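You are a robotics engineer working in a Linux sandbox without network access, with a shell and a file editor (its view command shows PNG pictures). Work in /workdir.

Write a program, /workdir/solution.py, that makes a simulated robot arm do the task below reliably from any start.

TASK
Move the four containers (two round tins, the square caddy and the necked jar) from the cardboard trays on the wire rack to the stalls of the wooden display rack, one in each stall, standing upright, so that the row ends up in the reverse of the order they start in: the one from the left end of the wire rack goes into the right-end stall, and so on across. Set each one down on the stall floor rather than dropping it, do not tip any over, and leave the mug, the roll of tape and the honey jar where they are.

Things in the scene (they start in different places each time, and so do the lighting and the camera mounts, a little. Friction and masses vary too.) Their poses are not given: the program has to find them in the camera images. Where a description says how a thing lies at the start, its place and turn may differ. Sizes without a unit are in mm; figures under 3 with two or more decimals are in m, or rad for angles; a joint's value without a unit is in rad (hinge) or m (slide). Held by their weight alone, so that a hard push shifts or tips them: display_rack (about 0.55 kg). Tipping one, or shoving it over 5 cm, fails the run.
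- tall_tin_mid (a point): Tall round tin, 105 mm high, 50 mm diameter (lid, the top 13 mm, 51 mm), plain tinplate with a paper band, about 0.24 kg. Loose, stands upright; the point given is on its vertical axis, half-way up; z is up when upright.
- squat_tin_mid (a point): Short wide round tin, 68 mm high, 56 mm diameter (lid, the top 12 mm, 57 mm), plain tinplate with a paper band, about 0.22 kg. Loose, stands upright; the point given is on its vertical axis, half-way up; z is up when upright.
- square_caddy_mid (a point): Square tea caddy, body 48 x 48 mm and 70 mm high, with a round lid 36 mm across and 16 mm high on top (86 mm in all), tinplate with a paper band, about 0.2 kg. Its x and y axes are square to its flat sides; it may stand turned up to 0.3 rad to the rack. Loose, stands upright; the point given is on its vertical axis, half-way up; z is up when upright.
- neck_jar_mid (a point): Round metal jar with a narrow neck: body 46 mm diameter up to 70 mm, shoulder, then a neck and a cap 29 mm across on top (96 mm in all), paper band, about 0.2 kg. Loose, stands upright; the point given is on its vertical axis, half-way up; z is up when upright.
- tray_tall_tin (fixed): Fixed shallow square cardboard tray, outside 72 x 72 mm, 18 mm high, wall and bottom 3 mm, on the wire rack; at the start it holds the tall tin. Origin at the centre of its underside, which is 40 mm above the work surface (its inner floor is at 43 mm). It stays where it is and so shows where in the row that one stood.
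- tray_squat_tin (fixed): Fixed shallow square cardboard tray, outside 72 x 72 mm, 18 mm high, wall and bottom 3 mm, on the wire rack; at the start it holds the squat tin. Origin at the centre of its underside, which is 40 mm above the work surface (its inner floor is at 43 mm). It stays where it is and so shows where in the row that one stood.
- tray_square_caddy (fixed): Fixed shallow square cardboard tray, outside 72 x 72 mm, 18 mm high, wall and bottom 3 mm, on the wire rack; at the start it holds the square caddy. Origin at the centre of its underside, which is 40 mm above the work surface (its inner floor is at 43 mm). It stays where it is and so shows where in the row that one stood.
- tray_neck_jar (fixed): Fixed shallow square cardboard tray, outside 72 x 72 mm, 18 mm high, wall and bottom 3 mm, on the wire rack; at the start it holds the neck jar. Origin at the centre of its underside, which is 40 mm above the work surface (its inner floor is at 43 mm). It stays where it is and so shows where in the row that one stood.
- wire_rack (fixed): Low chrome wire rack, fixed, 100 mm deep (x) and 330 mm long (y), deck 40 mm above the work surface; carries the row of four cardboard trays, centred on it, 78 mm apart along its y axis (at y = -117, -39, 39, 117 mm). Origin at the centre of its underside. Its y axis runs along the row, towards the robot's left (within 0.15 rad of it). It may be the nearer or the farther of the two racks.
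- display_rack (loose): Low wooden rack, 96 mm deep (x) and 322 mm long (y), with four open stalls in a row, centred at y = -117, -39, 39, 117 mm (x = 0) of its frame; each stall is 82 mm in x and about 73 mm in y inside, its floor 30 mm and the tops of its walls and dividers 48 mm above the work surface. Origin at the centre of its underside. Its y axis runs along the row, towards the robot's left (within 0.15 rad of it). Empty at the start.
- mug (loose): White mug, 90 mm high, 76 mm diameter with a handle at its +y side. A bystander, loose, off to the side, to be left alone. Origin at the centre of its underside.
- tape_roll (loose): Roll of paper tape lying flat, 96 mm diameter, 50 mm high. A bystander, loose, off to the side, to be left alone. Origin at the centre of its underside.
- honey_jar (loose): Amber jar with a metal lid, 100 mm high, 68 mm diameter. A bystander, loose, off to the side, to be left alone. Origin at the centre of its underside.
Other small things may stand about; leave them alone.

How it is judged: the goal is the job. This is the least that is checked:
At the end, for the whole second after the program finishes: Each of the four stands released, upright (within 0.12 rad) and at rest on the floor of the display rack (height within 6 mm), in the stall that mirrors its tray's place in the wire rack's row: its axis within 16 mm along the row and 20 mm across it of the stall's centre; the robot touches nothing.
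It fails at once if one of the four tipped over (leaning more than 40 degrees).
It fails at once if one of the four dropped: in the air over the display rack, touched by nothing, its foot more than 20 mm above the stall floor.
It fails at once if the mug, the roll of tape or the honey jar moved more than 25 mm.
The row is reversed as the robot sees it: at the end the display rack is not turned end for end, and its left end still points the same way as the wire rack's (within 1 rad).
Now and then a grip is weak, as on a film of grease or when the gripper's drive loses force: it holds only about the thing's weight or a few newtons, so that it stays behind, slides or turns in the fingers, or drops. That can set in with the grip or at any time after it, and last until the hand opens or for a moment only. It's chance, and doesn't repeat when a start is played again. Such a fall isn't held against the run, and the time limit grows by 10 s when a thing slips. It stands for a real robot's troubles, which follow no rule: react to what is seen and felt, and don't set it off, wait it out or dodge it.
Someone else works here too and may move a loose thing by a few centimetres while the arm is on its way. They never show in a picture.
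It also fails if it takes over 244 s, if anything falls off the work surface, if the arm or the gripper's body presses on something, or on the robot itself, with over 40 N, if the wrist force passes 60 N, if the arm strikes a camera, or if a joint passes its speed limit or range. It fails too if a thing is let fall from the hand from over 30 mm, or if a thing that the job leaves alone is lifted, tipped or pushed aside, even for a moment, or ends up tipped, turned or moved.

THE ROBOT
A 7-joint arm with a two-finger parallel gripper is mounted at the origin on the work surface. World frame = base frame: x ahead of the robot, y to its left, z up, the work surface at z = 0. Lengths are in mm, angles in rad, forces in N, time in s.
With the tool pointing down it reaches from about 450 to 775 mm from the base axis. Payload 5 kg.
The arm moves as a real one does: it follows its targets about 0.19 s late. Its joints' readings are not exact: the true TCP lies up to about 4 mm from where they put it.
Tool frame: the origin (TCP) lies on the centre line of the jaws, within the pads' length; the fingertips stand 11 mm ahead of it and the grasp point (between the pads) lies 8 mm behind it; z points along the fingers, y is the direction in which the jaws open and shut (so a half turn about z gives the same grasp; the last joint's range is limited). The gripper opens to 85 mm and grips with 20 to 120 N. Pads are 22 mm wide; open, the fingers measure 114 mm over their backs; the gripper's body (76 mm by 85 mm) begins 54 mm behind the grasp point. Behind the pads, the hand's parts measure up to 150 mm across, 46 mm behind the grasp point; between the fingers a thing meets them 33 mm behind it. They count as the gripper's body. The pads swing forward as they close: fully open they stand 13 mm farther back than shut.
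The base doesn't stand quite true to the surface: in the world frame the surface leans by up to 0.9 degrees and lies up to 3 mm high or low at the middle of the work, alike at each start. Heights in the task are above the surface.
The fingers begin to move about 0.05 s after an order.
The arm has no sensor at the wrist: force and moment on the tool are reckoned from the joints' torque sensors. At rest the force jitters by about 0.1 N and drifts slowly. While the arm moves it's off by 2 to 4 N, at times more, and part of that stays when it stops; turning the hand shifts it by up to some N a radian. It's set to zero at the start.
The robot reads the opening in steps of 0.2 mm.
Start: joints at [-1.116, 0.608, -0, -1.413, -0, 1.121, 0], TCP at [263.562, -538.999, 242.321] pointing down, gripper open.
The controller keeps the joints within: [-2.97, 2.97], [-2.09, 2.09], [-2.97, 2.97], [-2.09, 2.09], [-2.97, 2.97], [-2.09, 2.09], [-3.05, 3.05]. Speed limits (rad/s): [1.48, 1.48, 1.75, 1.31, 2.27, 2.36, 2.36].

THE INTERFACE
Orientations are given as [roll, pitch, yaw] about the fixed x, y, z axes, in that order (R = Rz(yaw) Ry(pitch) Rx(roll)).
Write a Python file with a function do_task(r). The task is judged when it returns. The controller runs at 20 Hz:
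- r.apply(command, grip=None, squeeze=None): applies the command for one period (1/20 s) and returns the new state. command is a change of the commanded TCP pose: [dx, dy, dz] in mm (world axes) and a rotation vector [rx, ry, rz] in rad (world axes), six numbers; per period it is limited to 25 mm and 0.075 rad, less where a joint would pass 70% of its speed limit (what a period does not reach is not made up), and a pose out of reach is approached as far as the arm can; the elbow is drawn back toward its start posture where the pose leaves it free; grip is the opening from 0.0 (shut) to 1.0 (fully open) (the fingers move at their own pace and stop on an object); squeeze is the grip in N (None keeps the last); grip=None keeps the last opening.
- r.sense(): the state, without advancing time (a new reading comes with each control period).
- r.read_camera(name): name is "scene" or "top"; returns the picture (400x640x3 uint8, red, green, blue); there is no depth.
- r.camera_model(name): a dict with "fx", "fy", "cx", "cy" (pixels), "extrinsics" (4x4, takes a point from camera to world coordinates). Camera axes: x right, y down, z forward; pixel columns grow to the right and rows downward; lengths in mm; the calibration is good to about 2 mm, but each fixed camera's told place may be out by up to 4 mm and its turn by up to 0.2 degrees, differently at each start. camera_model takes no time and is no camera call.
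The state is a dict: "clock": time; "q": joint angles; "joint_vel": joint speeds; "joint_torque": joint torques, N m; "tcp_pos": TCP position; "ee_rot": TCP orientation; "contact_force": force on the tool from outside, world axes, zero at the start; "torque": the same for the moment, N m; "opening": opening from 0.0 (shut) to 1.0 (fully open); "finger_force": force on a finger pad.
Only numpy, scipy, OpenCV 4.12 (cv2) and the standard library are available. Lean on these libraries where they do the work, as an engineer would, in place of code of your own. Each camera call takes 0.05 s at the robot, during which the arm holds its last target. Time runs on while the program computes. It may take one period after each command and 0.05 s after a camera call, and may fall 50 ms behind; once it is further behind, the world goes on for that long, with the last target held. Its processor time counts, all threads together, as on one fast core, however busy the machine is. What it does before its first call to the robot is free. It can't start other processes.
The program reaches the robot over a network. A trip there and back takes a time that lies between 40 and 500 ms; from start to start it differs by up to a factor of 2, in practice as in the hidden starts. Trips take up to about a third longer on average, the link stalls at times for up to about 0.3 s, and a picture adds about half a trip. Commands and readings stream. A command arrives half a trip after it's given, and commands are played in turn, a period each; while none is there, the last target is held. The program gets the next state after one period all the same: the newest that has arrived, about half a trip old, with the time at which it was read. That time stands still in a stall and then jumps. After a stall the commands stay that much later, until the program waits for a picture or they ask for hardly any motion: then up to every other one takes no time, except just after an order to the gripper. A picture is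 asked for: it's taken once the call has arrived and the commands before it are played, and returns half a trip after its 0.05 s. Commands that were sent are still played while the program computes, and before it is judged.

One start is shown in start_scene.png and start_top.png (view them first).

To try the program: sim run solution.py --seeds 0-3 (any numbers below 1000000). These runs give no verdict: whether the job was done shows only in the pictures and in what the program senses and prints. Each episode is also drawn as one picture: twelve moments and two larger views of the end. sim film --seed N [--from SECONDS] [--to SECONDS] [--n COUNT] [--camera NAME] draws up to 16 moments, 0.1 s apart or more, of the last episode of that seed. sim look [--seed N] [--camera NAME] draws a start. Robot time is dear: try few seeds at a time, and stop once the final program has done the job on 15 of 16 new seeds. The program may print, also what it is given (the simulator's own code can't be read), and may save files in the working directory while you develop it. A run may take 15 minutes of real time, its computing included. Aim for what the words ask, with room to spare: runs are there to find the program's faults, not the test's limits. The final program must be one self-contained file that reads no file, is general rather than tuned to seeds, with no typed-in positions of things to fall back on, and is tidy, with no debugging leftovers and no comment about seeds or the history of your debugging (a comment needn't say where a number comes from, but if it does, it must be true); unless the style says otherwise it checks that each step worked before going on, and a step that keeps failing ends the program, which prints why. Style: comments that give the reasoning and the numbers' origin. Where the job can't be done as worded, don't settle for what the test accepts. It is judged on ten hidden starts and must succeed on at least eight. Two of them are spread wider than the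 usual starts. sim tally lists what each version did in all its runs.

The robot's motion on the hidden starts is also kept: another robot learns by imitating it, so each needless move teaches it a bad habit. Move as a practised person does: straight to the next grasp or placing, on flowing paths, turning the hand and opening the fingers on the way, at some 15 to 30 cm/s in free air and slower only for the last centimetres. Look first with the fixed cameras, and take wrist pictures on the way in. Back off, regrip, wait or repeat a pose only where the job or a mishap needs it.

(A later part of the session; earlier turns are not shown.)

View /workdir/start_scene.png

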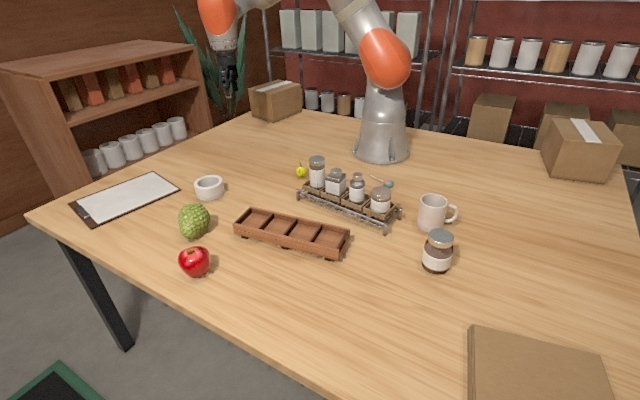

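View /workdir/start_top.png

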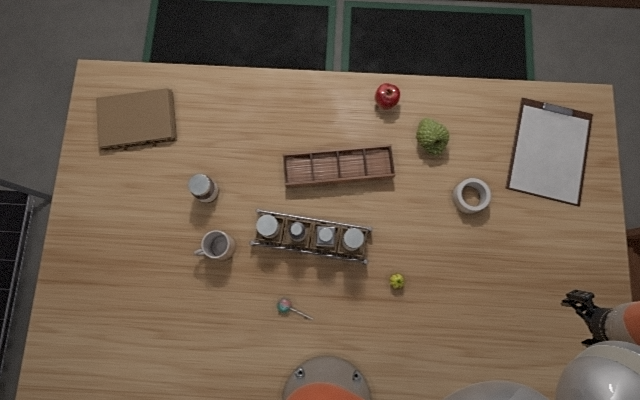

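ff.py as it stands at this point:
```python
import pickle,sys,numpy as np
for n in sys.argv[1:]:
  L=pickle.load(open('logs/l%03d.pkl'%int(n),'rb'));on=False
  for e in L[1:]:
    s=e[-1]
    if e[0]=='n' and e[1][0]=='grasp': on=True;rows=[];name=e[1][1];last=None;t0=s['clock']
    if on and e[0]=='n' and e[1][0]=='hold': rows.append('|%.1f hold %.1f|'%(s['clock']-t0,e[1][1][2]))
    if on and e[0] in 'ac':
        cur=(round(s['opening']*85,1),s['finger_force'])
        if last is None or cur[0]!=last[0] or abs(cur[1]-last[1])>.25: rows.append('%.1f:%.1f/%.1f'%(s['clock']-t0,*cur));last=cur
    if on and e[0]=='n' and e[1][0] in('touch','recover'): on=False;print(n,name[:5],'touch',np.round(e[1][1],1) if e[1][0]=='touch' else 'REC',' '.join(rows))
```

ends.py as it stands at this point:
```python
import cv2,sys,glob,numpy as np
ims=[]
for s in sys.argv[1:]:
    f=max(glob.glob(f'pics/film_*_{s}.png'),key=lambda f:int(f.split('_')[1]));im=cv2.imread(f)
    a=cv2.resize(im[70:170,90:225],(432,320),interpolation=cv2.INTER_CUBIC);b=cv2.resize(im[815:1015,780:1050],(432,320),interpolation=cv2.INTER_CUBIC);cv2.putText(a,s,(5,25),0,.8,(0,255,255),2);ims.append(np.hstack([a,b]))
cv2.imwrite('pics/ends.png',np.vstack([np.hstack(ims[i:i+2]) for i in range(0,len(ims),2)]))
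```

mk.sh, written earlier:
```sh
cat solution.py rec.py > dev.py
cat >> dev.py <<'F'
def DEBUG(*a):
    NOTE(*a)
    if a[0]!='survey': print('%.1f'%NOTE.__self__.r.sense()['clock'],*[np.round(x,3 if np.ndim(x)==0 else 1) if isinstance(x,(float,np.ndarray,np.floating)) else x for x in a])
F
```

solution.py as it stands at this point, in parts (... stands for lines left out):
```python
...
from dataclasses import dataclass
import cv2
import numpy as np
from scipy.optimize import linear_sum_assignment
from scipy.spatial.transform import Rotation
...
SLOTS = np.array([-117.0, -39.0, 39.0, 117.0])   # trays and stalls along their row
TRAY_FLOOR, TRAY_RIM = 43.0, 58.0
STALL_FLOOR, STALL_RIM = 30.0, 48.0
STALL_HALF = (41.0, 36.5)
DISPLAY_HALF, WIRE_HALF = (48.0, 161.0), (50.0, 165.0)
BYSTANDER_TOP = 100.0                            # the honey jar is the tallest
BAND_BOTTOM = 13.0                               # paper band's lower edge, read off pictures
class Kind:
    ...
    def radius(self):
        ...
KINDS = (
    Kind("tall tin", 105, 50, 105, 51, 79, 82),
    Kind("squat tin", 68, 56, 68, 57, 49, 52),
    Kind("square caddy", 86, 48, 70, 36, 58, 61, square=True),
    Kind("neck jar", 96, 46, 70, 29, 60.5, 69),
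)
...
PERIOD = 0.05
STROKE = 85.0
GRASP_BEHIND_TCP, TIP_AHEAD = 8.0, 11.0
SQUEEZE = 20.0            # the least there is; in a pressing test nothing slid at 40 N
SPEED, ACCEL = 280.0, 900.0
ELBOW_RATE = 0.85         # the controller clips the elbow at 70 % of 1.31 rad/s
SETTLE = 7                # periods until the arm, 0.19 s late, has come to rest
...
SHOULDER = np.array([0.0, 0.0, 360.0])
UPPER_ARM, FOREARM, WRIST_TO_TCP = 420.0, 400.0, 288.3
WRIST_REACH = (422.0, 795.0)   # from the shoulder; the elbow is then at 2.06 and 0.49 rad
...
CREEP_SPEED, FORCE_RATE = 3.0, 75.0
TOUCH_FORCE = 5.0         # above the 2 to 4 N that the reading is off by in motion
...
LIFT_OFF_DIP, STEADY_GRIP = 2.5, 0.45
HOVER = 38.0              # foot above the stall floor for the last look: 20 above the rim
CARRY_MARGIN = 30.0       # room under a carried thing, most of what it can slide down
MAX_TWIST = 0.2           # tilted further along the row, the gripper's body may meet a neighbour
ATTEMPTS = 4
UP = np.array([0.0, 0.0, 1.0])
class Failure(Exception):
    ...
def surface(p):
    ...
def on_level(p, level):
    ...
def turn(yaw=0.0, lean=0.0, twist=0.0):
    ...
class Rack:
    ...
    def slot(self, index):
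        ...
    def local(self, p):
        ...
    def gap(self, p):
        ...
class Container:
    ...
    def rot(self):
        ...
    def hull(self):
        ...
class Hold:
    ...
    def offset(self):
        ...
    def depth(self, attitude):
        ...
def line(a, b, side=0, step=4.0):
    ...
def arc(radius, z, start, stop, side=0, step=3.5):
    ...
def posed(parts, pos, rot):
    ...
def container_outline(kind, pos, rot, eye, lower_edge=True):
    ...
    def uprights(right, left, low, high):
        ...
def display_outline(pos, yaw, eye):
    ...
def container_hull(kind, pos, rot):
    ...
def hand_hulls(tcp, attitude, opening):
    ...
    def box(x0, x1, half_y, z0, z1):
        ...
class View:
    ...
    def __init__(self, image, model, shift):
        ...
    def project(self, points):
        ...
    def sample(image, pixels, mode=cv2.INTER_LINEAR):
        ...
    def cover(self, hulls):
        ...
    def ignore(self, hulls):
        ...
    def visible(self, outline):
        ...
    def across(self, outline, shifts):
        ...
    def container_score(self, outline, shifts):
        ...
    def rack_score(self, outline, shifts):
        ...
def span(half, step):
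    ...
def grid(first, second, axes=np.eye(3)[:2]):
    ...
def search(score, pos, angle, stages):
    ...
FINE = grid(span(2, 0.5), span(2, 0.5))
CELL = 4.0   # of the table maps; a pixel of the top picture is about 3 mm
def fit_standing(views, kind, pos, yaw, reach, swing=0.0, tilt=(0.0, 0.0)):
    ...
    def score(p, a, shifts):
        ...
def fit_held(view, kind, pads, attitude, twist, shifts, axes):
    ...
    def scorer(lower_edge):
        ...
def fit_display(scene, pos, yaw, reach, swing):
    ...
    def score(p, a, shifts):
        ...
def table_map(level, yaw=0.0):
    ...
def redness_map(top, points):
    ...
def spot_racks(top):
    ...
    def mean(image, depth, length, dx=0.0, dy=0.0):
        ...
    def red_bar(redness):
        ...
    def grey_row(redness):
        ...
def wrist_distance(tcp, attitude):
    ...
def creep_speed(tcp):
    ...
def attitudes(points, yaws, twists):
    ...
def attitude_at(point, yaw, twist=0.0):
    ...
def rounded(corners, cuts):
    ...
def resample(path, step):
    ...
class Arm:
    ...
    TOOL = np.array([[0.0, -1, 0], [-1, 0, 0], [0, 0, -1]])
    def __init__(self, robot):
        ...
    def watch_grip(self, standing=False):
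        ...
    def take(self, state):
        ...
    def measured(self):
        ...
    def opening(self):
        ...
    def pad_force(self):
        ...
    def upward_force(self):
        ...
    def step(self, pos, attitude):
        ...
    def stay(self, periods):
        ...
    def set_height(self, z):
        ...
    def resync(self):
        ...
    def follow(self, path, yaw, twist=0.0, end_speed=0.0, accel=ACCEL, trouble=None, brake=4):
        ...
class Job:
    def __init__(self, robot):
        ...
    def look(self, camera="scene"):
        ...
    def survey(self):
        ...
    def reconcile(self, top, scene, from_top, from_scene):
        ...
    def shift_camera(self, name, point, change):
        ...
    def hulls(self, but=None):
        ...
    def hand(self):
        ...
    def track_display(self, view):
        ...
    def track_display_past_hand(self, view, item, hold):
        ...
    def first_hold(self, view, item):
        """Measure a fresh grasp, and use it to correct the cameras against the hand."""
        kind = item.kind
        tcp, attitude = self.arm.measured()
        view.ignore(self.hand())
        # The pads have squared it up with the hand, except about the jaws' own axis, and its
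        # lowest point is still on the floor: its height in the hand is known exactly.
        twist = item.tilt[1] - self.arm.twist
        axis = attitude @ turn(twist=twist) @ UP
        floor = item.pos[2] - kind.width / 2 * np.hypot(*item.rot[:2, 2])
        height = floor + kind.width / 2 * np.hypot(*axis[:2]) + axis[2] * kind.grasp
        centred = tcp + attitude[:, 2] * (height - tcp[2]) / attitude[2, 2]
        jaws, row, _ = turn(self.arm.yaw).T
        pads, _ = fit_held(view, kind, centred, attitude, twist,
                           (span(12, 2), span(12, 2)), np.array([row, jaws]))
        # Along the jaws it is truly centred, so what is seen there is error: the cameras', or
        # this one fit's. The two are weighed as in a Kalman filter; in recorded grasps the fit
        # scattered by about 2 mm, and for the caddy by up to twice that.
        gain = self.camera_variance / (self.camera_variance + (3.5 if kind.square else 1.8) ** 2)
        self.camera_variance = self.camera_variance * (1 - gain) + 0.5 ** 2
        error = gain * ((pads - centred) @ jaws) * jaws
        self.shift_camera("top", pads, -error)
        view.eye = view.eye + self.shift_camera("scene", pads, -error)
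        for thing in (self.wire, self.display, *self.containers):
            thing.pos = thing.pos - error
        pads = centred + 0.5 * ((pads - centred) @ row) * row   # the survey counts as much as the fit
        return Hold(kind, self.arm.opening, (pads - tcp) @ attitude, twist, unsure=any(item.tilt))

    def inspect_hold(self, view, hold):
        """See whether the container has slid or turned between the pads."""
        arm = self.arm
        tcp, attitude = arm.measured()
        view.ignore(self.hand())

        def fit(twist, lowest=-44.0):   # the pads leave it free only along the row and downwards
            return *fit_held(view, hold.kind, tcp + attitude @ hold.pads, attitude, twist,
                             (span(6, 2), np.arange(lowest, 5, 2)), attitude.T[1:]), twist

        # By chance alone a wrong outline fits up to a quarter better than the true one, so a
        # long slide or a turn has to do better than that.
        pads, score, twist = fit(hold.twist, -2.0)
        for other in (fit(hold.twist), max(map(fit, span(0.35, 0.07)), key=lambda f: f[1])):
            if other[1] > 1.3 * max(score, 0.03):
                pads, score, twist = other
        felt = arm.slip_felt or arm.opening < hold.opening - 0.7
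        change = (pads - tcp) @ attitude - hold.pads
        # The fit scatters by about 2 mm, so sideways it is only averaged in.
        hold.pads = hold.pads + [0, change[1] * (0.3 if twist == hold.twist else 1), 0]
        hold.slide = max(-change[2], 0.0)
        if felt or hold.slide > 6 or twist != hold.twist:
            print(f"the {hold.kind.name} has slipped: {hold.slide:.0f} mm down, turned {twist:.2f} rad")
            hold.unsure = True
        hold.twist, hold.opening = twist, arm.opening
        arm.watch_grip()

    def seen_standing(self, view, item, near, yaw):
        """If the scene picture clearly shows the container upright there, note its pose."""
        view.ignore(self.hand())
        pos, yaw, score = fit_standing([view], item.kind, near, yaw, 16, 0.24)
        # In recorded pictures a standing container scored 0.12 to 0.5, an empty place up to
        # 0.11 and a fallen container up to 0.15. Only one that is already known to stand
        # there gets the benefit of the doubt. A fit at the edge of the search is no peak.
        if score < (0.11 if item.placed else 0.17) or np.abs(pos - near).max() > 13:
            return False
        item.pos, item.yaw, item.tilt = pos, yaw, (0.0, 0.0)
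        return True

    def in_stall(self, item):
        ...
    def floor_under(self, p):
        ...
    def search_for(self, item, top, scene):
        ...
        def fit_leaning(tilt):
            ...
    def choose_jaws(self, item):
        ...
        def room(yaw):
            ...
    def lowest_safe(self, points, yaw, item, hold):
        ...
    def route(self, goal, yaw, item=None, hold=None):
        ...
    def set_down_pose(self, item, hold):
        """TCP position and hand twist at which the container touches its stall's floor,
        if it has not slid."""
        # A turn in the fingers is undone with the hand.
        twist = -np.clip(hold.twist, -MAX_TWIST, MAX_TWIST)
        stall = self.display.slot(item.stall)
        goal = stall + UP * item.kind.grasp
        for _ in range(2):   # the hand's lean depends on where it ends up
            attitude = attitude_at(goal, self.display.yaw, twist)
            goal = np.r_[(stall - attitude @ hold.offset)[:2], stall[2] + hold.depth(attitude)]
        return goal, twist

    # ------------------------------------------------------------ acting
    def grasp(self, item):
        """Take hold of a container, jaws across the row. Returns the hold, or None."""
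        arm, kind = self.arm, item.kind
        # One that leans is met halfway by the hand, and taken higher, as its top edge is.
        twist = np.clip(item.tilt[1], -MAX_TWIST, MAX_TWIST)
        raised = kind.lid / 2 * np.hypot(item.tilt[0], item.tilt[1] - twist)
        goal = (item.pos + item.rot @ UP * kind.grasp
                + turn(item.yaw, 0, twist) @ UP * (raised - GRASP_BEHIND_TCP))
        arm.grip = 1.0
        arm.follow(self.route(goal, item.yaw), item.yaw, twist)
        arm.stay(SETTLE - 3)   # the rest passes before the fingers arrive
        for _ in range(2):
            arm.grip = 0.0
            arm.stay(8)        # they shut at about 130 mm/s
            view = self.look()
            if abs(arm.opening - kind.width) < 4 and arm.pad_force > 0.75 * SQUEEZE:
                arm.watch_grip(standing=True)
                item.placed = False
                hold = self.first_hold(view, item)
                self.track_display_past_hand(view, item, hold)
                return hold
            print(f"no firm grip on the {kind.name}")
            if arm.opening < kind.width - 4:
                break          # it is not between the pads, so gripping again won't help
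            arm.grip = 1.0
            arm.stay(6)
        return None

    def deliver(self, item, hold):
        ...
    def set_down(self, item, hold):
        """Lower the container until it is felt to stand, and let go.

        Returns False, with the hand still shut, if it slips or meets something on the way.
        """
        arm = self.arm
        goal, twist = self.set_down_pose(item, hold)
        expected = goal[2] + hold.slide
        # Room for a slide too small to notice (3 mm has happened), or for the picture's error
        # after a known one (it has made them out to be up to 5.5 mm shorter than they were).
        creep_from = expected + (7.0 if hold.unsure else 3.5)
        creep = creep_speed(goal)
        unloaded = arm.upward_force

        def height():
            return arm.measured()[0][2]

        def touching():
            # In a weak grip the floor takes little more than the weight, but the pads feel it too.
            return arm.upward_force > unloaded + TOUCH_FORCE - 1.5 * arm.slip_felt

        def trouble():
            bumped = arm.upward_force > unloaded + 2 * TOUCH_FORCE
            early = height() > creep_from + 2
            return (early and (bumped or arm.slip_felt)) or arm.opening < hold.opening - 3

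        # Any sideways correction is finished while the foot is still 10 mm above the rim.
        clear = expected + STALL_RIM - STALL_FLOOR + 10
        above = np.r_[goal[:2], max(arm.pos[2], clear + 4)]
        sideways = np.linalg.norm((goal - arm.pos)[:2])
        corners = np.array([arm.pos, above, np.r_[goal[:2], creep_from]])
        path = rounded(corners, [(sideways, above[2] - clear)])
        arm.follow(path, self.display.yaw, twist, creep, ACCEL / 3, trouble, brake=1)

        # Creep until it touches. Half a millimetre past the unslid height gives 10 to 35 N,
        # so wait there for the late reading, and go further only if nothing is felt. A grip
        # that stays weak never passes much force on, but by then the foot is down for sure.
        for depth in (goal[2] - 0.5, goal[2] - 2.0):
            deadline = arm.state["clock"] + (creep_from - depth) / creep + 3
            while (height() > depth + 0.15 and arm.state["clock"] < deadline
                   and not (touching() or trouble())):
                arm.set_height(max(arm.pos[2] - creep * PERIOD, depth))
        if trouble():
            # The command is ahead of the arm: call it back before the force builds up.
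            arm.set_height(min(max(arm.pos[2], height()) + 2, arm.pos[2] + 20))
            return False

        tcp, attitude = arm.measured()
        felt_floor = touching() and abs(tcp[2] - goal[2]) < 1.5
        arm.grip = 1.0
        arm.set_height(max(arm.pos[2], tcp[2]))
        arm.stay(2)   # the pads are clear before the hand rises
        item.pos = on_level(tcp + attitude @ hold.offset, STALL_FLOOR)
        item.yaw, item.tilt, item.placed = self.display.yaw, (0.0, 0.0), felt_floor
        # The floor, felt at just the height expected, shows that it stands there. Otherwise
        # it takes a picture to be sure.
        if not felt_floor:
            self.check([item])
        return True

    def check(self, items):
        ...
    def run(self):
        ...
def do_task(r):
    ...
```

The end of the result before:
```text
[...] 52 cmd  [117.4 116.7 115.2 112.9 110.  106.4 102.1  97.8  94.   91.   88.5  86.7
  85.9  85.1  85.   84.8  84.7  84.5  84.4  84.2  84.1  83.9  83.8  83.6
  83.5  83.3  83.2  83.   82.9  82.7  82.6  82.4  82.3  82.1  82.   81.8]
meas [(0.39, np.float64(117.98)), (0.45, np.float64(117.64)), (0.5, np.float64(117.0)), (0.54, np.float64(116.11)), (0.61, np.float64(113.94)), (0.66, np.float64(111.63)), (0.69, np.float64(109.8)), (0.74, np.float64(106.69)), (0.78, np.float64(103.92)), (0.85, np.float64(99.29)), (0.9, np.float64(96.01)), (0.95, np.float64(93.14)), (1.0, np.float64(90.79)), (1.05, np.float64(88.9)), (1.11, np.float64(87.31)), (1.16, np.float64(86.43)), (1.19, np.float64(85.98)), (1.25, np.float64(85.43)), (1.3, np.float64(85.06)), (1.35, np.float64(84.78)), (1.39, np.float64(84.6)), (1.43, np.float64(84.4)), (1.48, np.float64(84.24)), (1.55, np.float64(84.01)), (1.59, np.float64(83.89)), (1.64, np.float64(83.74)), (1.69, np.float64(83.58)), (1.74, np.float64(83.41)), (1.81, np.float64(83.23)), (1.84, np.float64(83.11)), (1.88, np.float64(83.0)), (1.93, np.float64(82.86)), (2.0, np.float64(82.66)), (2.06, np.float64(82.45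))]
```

```bash
cd /workdir && cat > edit.py <<'E'
s=open('work.py').read()
def rep(a,b):
    global s
    assert s.count(a)==1,a
    s=s.replace(a,b)
i=s.index('        def fit(twist, lowest=-44.0)');j=s.index('        change = (pads - tcp) @ attitude - hold.pads')
s=s[:i]+'''        felt = arm.slip_felt or arm.opening < hold.opening - 0.7
        # The pads leave it free only along the row and downwards, and their tips are still on
        # its body unless they have closed in on the cap. The fine search adds a few mm.
        top = kind.shoulder if arm.opening > kind.width - 4 else kind.height
        longest = top - kind.grasp + GRASP_BEHIND_TCP + TIP_AHEAD - 3

        def fit(twist, slide=longest):
            return *fit_held(view, kind, tcp + attitude @ hold.pads, attitude, twist,
                             (span(6, 2), np.arange(-slide, 5, 2)), attitude.T[1:]), twist

        # In recorded pictures a wrong outline has scored up to 1.5 times the true one, so the
        # picture alone must do better than that. A false slide only costs time; a false turn
        # would set the container down askew, so a turn takes a felt slip and a clear fit.
        suspect = felt or hold.unsure
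        best, slid = fit(hold.twist, 2.0), fit(hold.twist)
        if slid[1] > (1.3 if suspect else 1.7) * max(best[1], 0.03):
            best = slid
        if suspect:
            turned = max(map(fit, span(0.35, 0.07)), key=lambda result: result[1])
            if turned[1] > 1.3 * max(best[1], 0.1):
                best = turned
        pads, _, twist = best
'''+s[j:]
rep('''        """See whether the container has slid or turned between the pads."""
        arm = self.arm
''','''        """See whether the container has slid or turned between the pads."""
        arm, kind = self.arm, hold.kind
''')
rep("view.ignore(self.hand())\n\n        felt =","view.ignore(self.hand())\n        felt =")
rep('DEBUG("hold", change, twist, score, felt)','DEBUG("hold", change, twist, best[1], felt)')
rep('print(f"the {hold.kind.name} has slipped','print(f"the {kind.name} has slipped')
rep('''        arm.stay(SETTLE - 3)   # the rest passes before the fingers arrive
        for _ in range(2):
            arm.grip = 0.0
            arm.stay(8)        # they shut at about 130 mm/s
''','''        for _ in range(2):
            # The fingers close in while the arm settles, and land only once it has: a few tenths
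            # of a millimetre more would press the container down with tens of newtons. Orders to
            # the gripper also keep the link from skipping these periods.
            for opening in np.linspace(STROKE, kind.width + 4, SETTLE + 4)[1:]:
                arm.grip = opening / STROKE
                arm.stay(1)
            arm.grip = 0.0
            arm.stay(4)
''')
rep('''print(f"no firm grip on the {kind.name}")''','''print(f"no firm grip on the {kind.name}: {arm.pad_force:.0f} N at {arm.opening:.0f} mm")''')
rep('(7.0 if hold.unsure else 3.5)','(7.0 if hold.unsure else 4.5)')
rep('(3 mm has happened)','(3.4 mm has happened)')
open('work.py','w').write(s)
E
python3 edit.py && cat > gen.py <<'E'
s=''.join(l for l in open('work.py') if not l.lstrip().startswith('DEBUG('))
a='''        pads, score = fit_held(view, kind, centred, attitude, twist,
                               (span'''
assert a in s
open('solution.py','w').write(s.replace(a,'''        pads, _ = fit_held(view, kind, centred, attitude, twist,
                           (span'''))
E
python3 gen.py; sh mk.sh; awk 'length>100' solution.py; sim run dev.py --seeds 401,411,413 | grep -Ev "track|inhand|seen|drawn|display \["
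```

```text
            foot, yaw, _ = fit_standing([top, scene], kind, on_level(foot, TRAY_FLOOR), yaw, 2, 0.12)
        pads = centred + 0.5 * ((pads - centred) @ row) * row   # the survey counts as much as the fit
            raise Failure(f"the {kind.name} is not standing anywhere in reach; it may have fallen over")
            return rounded(np.array([start, np.r_[goal[:2], max(start[2], goal[2])], goal]), [(20, 20)])
seed 401: ran (45.94 s, 1.58 s of it while the program computed)
  peaks (forces smoothed over 0.04 s; joint_speed as a share of its limit): {'wrist_N': 21.17, 'joint_speed': 0.6}; upsets: ['display_rack was moved 19 mm at 4.6 s']
  printed:
    5.3 grasp square caddy 47.451 20.217 [-0.6  1.3  8.3]
    the display rack has been moved
    8.9 hold [-0.  1.  1.] 0.0 0.148 False
    12.0 touch 0.155 5.246 0.3 False
    15.1 grasp squat tin 55.881 19.233 [ 0.8 -0.8  9.1]
    18.5 hold [ 0.  -0.5  1. ] 0.0 0.186 False
    22.8 touch -1.529 3.865 0.053 False
    27.8 grasp tall tin 50.1 19.573 [-1.7 -0.7  8.6]
    30.3 hold [ 0.  -0.5  1.5] 0.0 0.247 False
    33.4 touch 0.098 6.092 0.157 False
    36.6 grasp neck jar 44.801 20.902 [ 0.2 -1.1 10. ]
    39.2 hold [0. 1. 4.] 0.0 0.176 False
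    42.4 touch -0.046 5.382 0.327 False
    done: all four stand in their stalls, in reverse order
    log 53
seed 411: ran (56.78 s, 1.87 s of it while the program computed)
  peaks (forces smoothed over 0.04 s; joint_speed as a share of its limit): {'wrist_N': 27.28, 'joint_speed': 0.58}; upsets: ['display_rack was moved 29 mm at 8.7 s']
  printed:
    6.0 grasp tall tin 50.1 20.08 [2.8 0.6 2.9]
    9.8 hold [-0.   3.5  0.5] 0.0 0.124 False
    the display rack has been moved
    11.9 hold [-0.   1.5  1. ] 0.0 0.133 False
    16.2 touch 0.208 5.335 0.717 False
    19.7 grasp square caddy 47.692 20.167 [0.8 0.2 6.8]
    22.6 hold [-0.   0.5  0.5] 0.0 0.06 False
    28.0 touch 0.023 4.327 0.422 False
    31.4 grasp neck jar 45.042 19.341 [-0.5  1.8  9.3]
    34.6 hold [ 0.  -1.  -1.5] 0.0 0.084 False
    40.8 touch -0.03 15.514 0.151 False
    44.3 grasp squat tin 55.881 20.036 [-0.5  0.7  5.8]
    46.9 hold [ 0.  1. -1.] 0.0 0.135 False
    53.0 touch -0.001 5.216 0.58 False
    done: all four stand in their stalls, in reverse order
    log 55
seed 413: ran (53.28 s, 1.63 s of it while the program computed)
  peaks (forces smoothed over 0.04 s; joint_speed as a share of its limit): {'wrist_N': 12.53, 'joint_speed': 0.65}; upsets: ['display_rack was moved 29 mm at 7.5 s']
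  printed:
    5.0 grasp tall tin 50.1 19.807 [-3.1  0.6  6.1]
    8.6 hold [ 0.   0.5 -1.5] 0.0 0.173 False
    the display rack has been moved
    10.5 hold [ 0.  -1.5 -2.5] 0.0 0.167 False
    14.2 touch 0.25 6.659 0.738 False
    17.6 grasp squat tin 55.881 19.457 [-4.4  0.2  9.4]
    20.8 hold [-0. -4. -1.] 0.0 0.116 False
    24.1 touch -0.091 5.827 0.991 False
    27.5 grasp square caddy 47.451 20.246 [-2.2 -0.9  7.3]
    30.7 hold [-0.  -3.5 -2. ] 0.0 0.116 False
    34.3 touch 0.051 5.305 0.937 False
    37.8 grasp neck jar 44.801 20.935 [-2.3 -0.1  9.1]
    40.8 hold [ -0.  -3. -15.] 0.0 0.24 False
    the neck jar has slipped: 15 mm down, turned 0.00 rad
    49.7 touch -0.008 4.14 0.909 False
    done: all four stand in their stalls, in reverse order
    log 54
3 run
```

```bash
cd /workdir && python3 ff.py 53; sim run solution.py --seeds 500-507 | grep -v drawn; python3 ends.py 500 501 502 503 504 505 506 507
```

View /workdir/pics/ends.png

```text
53 squar touch 0.2 0.2:47.5/20.2 0.8:47.5/19.9 0.8:47.5/21.0 |3.6 hold 1.0| 6.7:47.5/21.7
53 squat touch -1.5 0.1:55.9/19.2 0.7:55.6/21.6 |3.4 hold 1.0| 6.6:55.6/21.8 7.7:55.6/22.1
53 tall  touch 0.1 0.2:50.1/19.6 0.7:50.1/20.3 0.7:50.1/21.3 |2.5 hold 1.5| 5.7:50.1/21.5
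53 neck  touch -0.0 0.2:44.8/20.9 |2.6 hold 4.0| 5.7:44.8/21.5
seed 500: ran (48.48 s, 1.58 s of it while the program computed)
  peaks (forces smoothed over 0.04 s; joint_speed as a share of its limit): {'wrist_N': 25.57, 'joint_speed': 0.62}; upsets: ['display_rack was moved 22 mm at 8.0 s']
  printed:
    the display rack has been moved
    done: all four stand in their stalls, in reverse order
seed 501: ran (44.62 s, 1.58 s of it while the program computed)
  peaks (forces smoothed over 0.04 s; joint_speed as a share of its limit): {'wrist_N': 14.87, 'joint_speed': 0.63}
  printed:
    done: all four stand in their stalls, in reverse order
seed 502: ran (46.48 s, 1.63 s of it while the program computed)
  peaks (forces smoothed over 0.04 s; joint_speed as a share of its limit): {'wrist_N': 28.1, 'joint_speed': 0.63}; upsets: ['display_rack was moved 20 mm at 3.8 s']
  printed:
    the display rack has been moved
    done: all four stand in their stalls, in reverse order
seed 503: ran (52.8 s, 1.68 s of it while the program computed)
  peaks (forces smoothed over 0.04 s; joint_speed as a share of its limit): {'wrist_N': 36.17, 'joint_speed': 0.61}
  printed:
    done: all four stand in their stalls, in reverse order
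seed 504: ran (59.73 s, 1.68 s of it while the program computed)
  peaks (forces smoothed over 0.04 s; joint_speed as a share of its limit): {'wrist_N': 20.15, 'joint_speed': 0.57}
  printed:
    done: all four stand in their stalls, in reverse order
seed 505: ran (46.21 s, 1.57 s of it while the program computed)
  peaks (forces smoothed over 0.04 s; joint_speed as a share of its limit): {'wrist_N': 29.23, 'joint_speed': 0.64}
  printed:
    done: all four stand in their stalls, in reverse order
seed 506: ran (40.32 s, 1.62 s of it while the program computed)
  peaks (forces smoothed over 0.04 s; joint_speed as a share of its limit): {'wrist_N': 17.54, 'joint_speed': 0.57}; upsets: ['display_rack was moved 34 mm at 3.9 s']
  printed:
    the display rack has been moved
    done: all four stand in their stalls, in reverse order
seed 507: ran (42.04 s, 1.61 s of it while the program computed)
  peaks (forces smoothed over 0.04 s; joint_speed as a share of its limit): {'wrist_N': 23.05, 'joint_speed': 0.64}
  printed:
    no firm grip on the squat tin: 12 N at 56 mm
    the neck jar has slipped: 3 mm down, turned 0.00 rad
    done: all four stand in their stalls, in reverse order
8 run
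```

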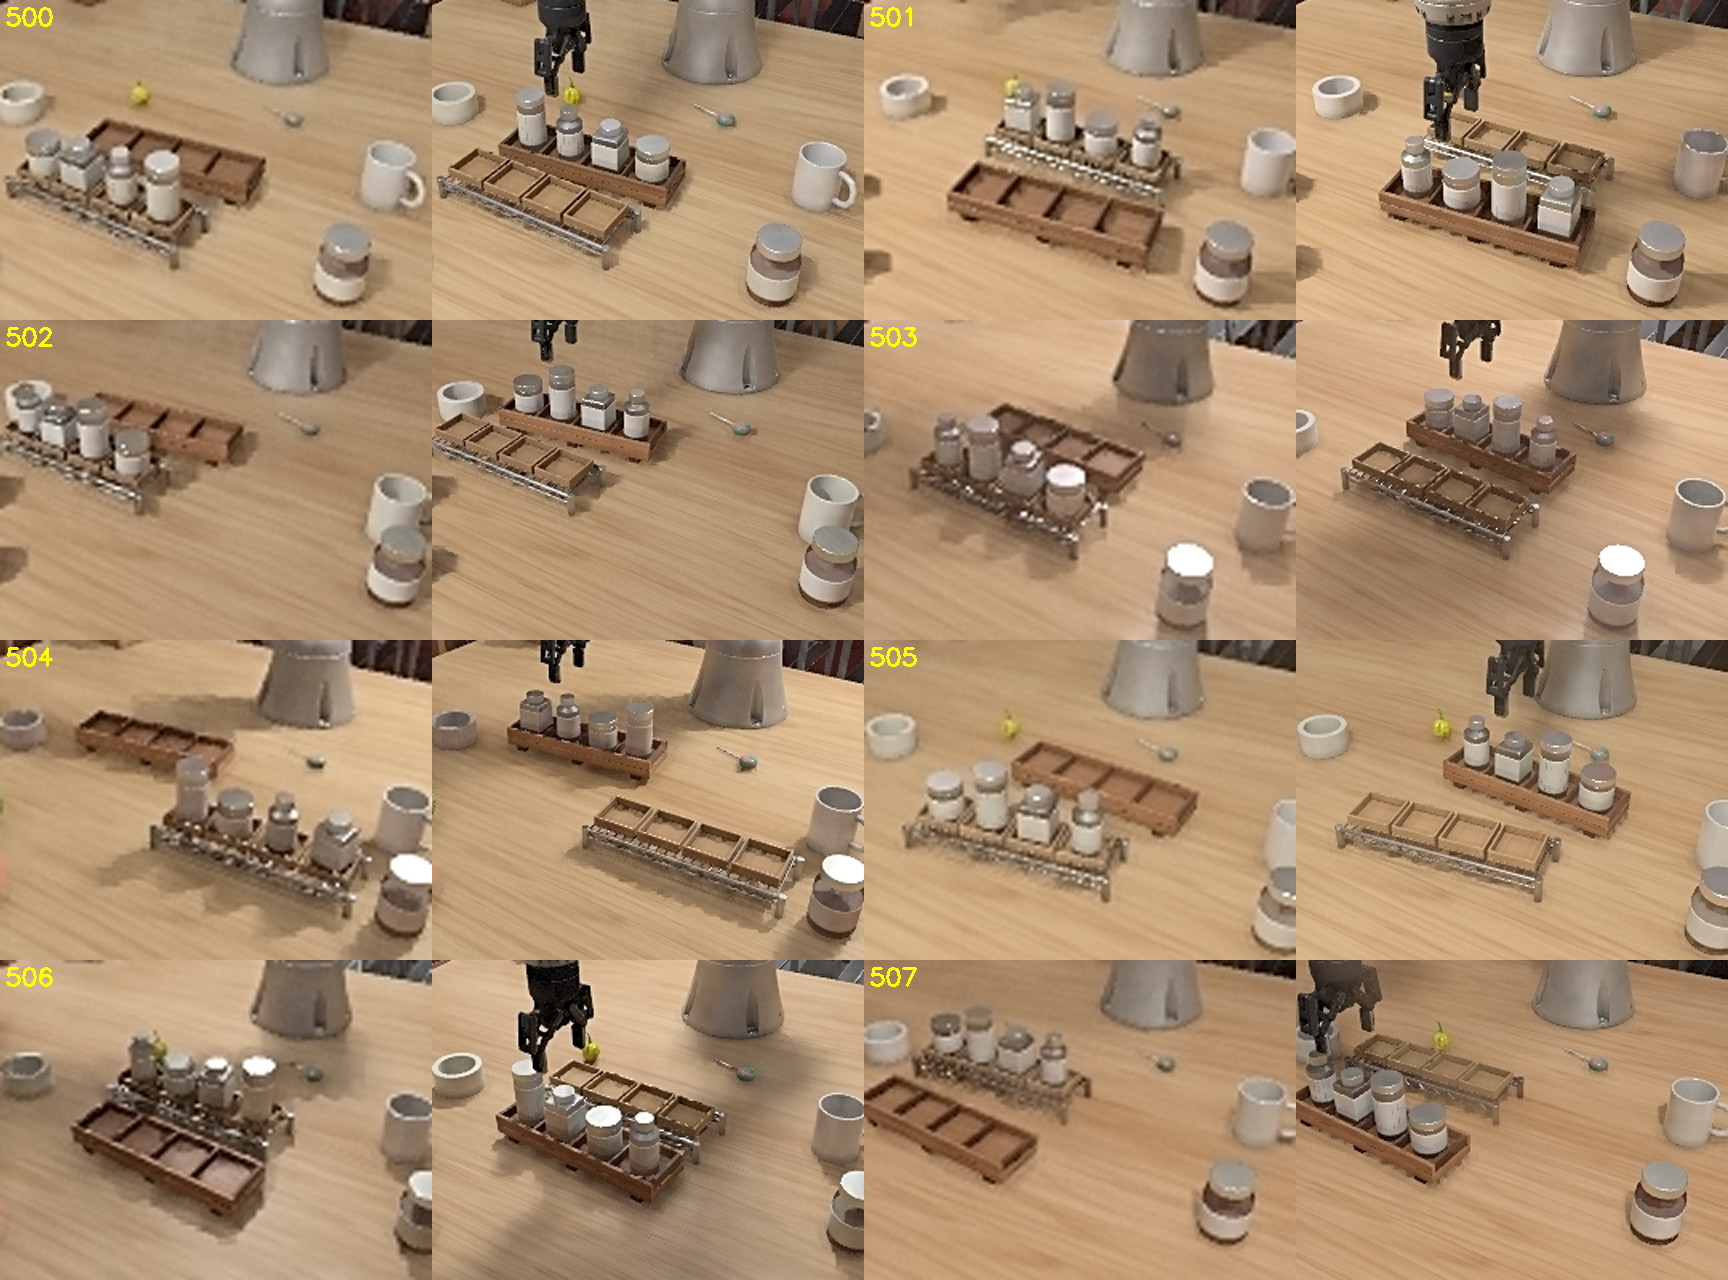

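```bash
cd /workdir && sim run solution.py --seeds 508-515 | grep -v drawn; python3 ends.py 508 509 510 511 512 513 514 515; sim tally | tail -7
```

View /workdir/pics/ends.png

```text
seed 508: ran (56.48 s, 1.7 s of it while the program computed)
  peaks (forces smoothed over 0.04 s; joint_speed as a share of its limit): {'wrist_N': 35.12, 'joint_speed': 0.65}; upsets: ['display_rack was moved 34 mm at 8.4 s']
  printed:
    the display rack has been moved
    done: all four stand in their stalls, in reverse order
seed 509: ran (46.97 s, 1.5 s of it while the program computed)
  peaks (forces smoothed over 0.04 s; joint_speed as a share of its limit): {'wrist_N': 26.82, 'joint_speed': 0.62}
  printed:
    done: all four stand in their stalls, in reverse order
seed 510: ran (44.31 s, 1.54 s of it while the program computed)
  peaks (forces smoothed over 0.04 s; joint_speed as a share of its limit): {'wrist_N': 14.3, 'joint_speed': 0.63}
  printed:
    done: all four stand in their stalls, in reverse order
seed 511: ran (41.39 s, 1.62 s of it while the program computed)
  peaks (forces smoothed over 0.04 s; joint_speed as a share of its limit): {'wrist_N': 18.38, 'joint_speed': 0.63}
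  printed:
    done: all four stand in their stalls, in reverse order
seed 512: ran (43.38 s, 1.61 s of it while the program computed)
  peaks (forces smoothed over 0.04 s; joint_speed as a share of its limit): {'wrist_N': 16.47, 'joint_speed': 0.61}
  printed:
    done: all four stand in their stalls, in reverse order
seed 513: ran (47.54 s, 1.54 s of it while the program computed)
  peaks (forces smoothed over 0.04 s; joint_speed as a share of its limit): {'wrist_N': 28.78, 'joint_speed': 0.64}; upsets: ['display_rack was moved 31 mm at 4.3 s']
  printed:
    the display rack has been moved
    done: all four stand in their stalls, in reverse order
seed 514: ran (44.81 s, 1.48 s of it while the program computed)
  peaks (forces smoothed over 0.04 s; joint_speed as a share of its limit): {'wrist_N': 14.62, 'joint_speed': 0.62}
  printed:
    done: all four stand in their stalls, in reverse order
seed 515: ran (47.14 s, 1.57 s of it while the program computed)
  peaks (forces smoothed over 0.04 s; joint_speed as a share of its limit): {'wrist_N': 24.65, 'joint_speed': 0.62}
  printed:
    done: all four stand in their stalls, in reverse order
8 run
version 12, solution.py: 8 runs, on seeds 300-307; peak wrist force 43 N, highest fall 0 mm, largest shift of a thing to be left alone 0 mm
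version 13, dev.py: 2 runs, on seeds 300,306; peak wrist force 36 N, highest fall 0 mm, largest shift of a thing to be left alone 0 mm
version 14, solution.py: 8 runs, on seeds 400-407; peak wrist force 58 N, highest fall 0 mm, largest shift of a thing to be left alone 0 mm
version 15, dev.py: 9 runs, on seeds 401,408-415; peak wrist force 37 N, highest fall 4 mm, largest shift of a thing to be left alone 1 mm
version 16, inj.py: 1 runs, on seeds 401; peak wrist force 22 N, highest fall 0 mm, largest shift of a thing to be left alone 0 mm
version 17, dev.py: 3 runs, on seeds 401,411,413; peak wrist force 27 N, highest fall 0 mm, largest shift of a thing to be left alone 0 mm
version 18, solution.py as it stands: 16 runs, on seeds 500-515; peak wrist force 36 N, highest fall 0 mm, largest shift of a thing to be left alone 1 mm
```

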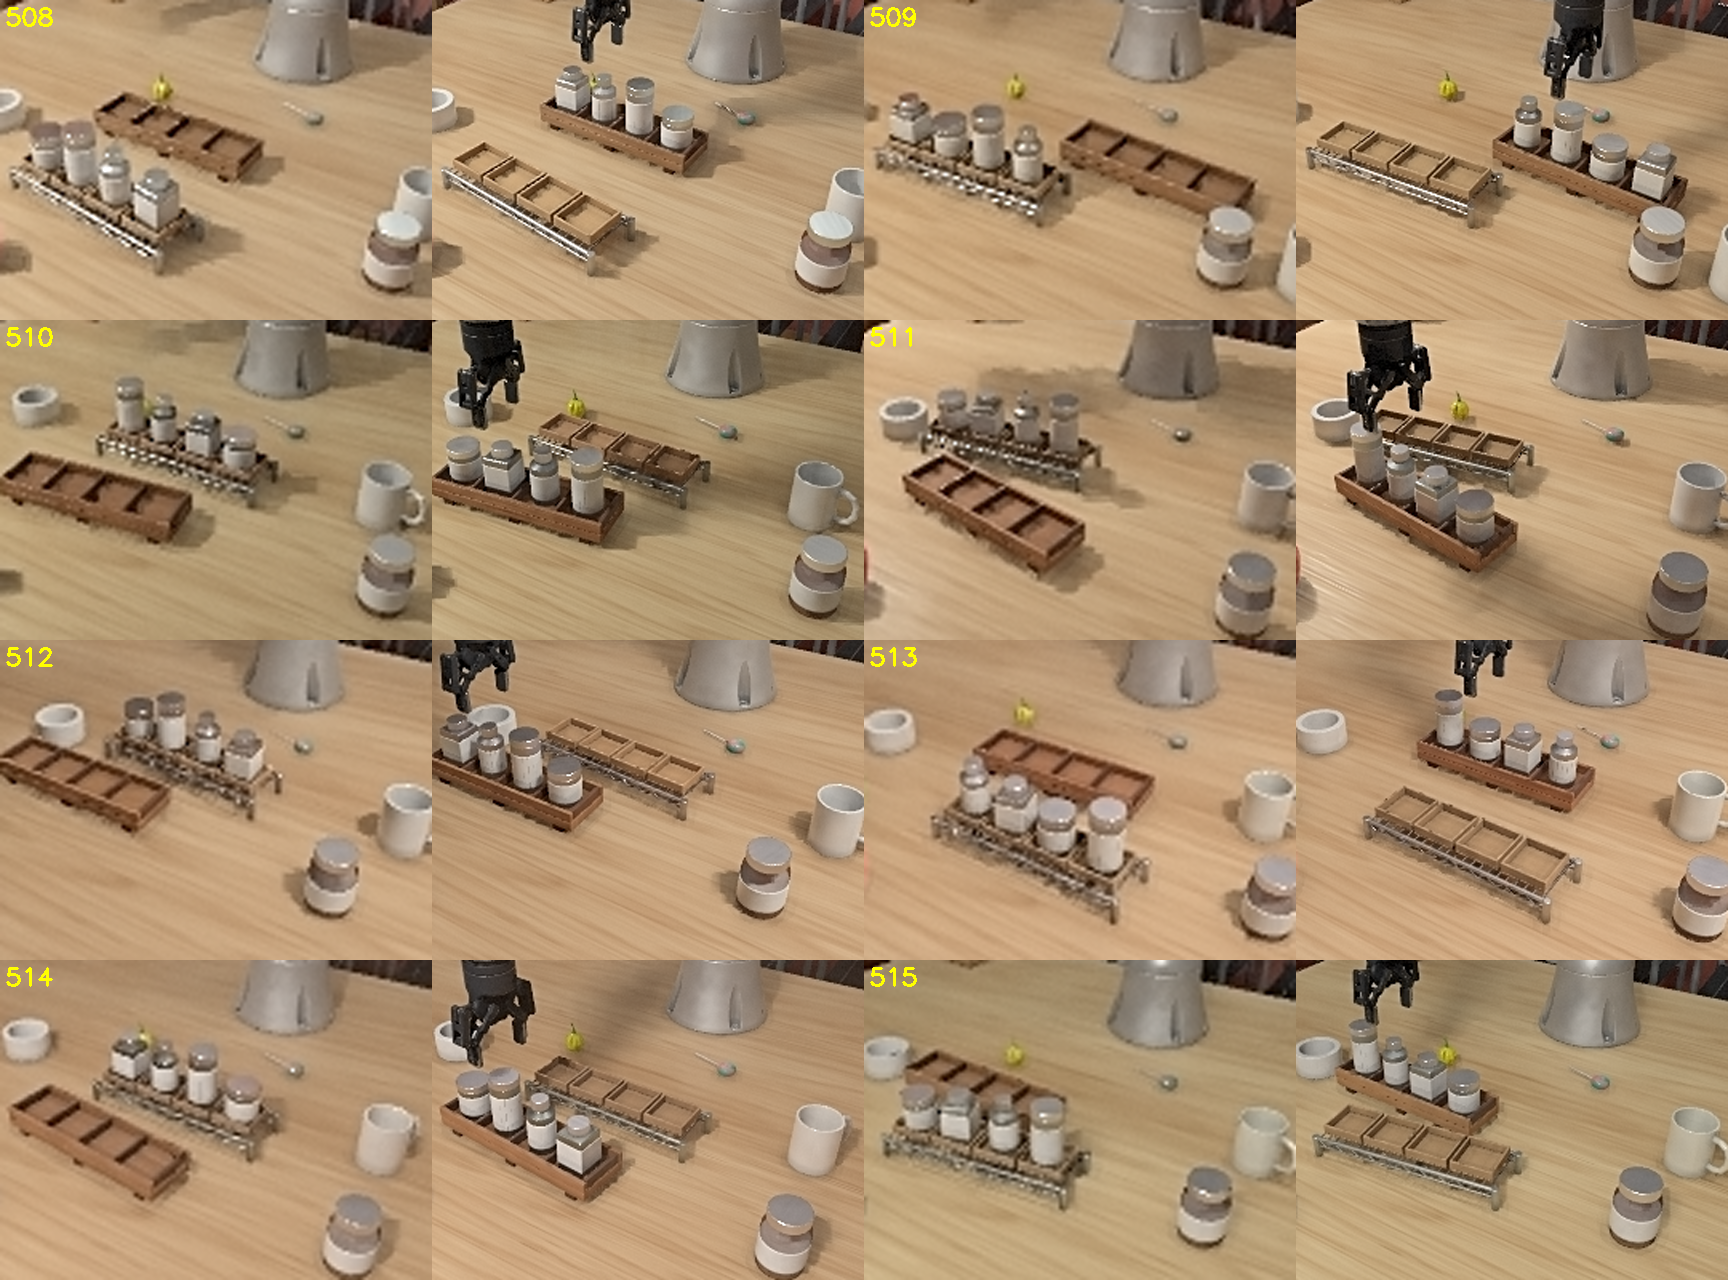

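```bash
cd /workdir && cp solution.py /tmp/tested.py && python3 - <<'E'
s=open('work.py').read()
a='''        # In recorded pictures a wrong outline has scored up to 1.5 times the true one, so the
        # picture alone must do better than that. A false slide only costs time; a false turn
'''
b='''        # Against a cluttered background a wrong outline can score 1.5 times the true one or
        # more, so the picture alone needs a wide lead. A false slide only costs time; a false turn
'''
assert a in s
open('work.py','w').write(s.replace(a,b))
E
python3 gen.py; python3 -c "
import ast
print(ast.dump(ast.parse(open('solution.py').read()))==ast.dump(ast.parse(open('/tmp/tested.py').read())))"; diff /tmp/tested.py solution.py; grep -nEi "debug|seed|open\(" solution.py; sim tally | tail -2
```

```text
True
777,778c777,778
<         # In recorded pictures a wrong outline has scored up to 1.5 times the true one, so the
<         # picture alone must do better than that. A false slide only costs time; a false turn
---
>         # Against a cluttered background a wrong outline can score 1.5 times the true one or
>         # more, so the picture alone needs a wide lead. A false slide only costs time; a false turn
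version 18, solution.py: 16 runs, on seeds 500-515; peak wrist force 36 N, highest fall 0 mm, largest shift of a thing to be left alone 1 mm
The program as it stands hasn't run.
```

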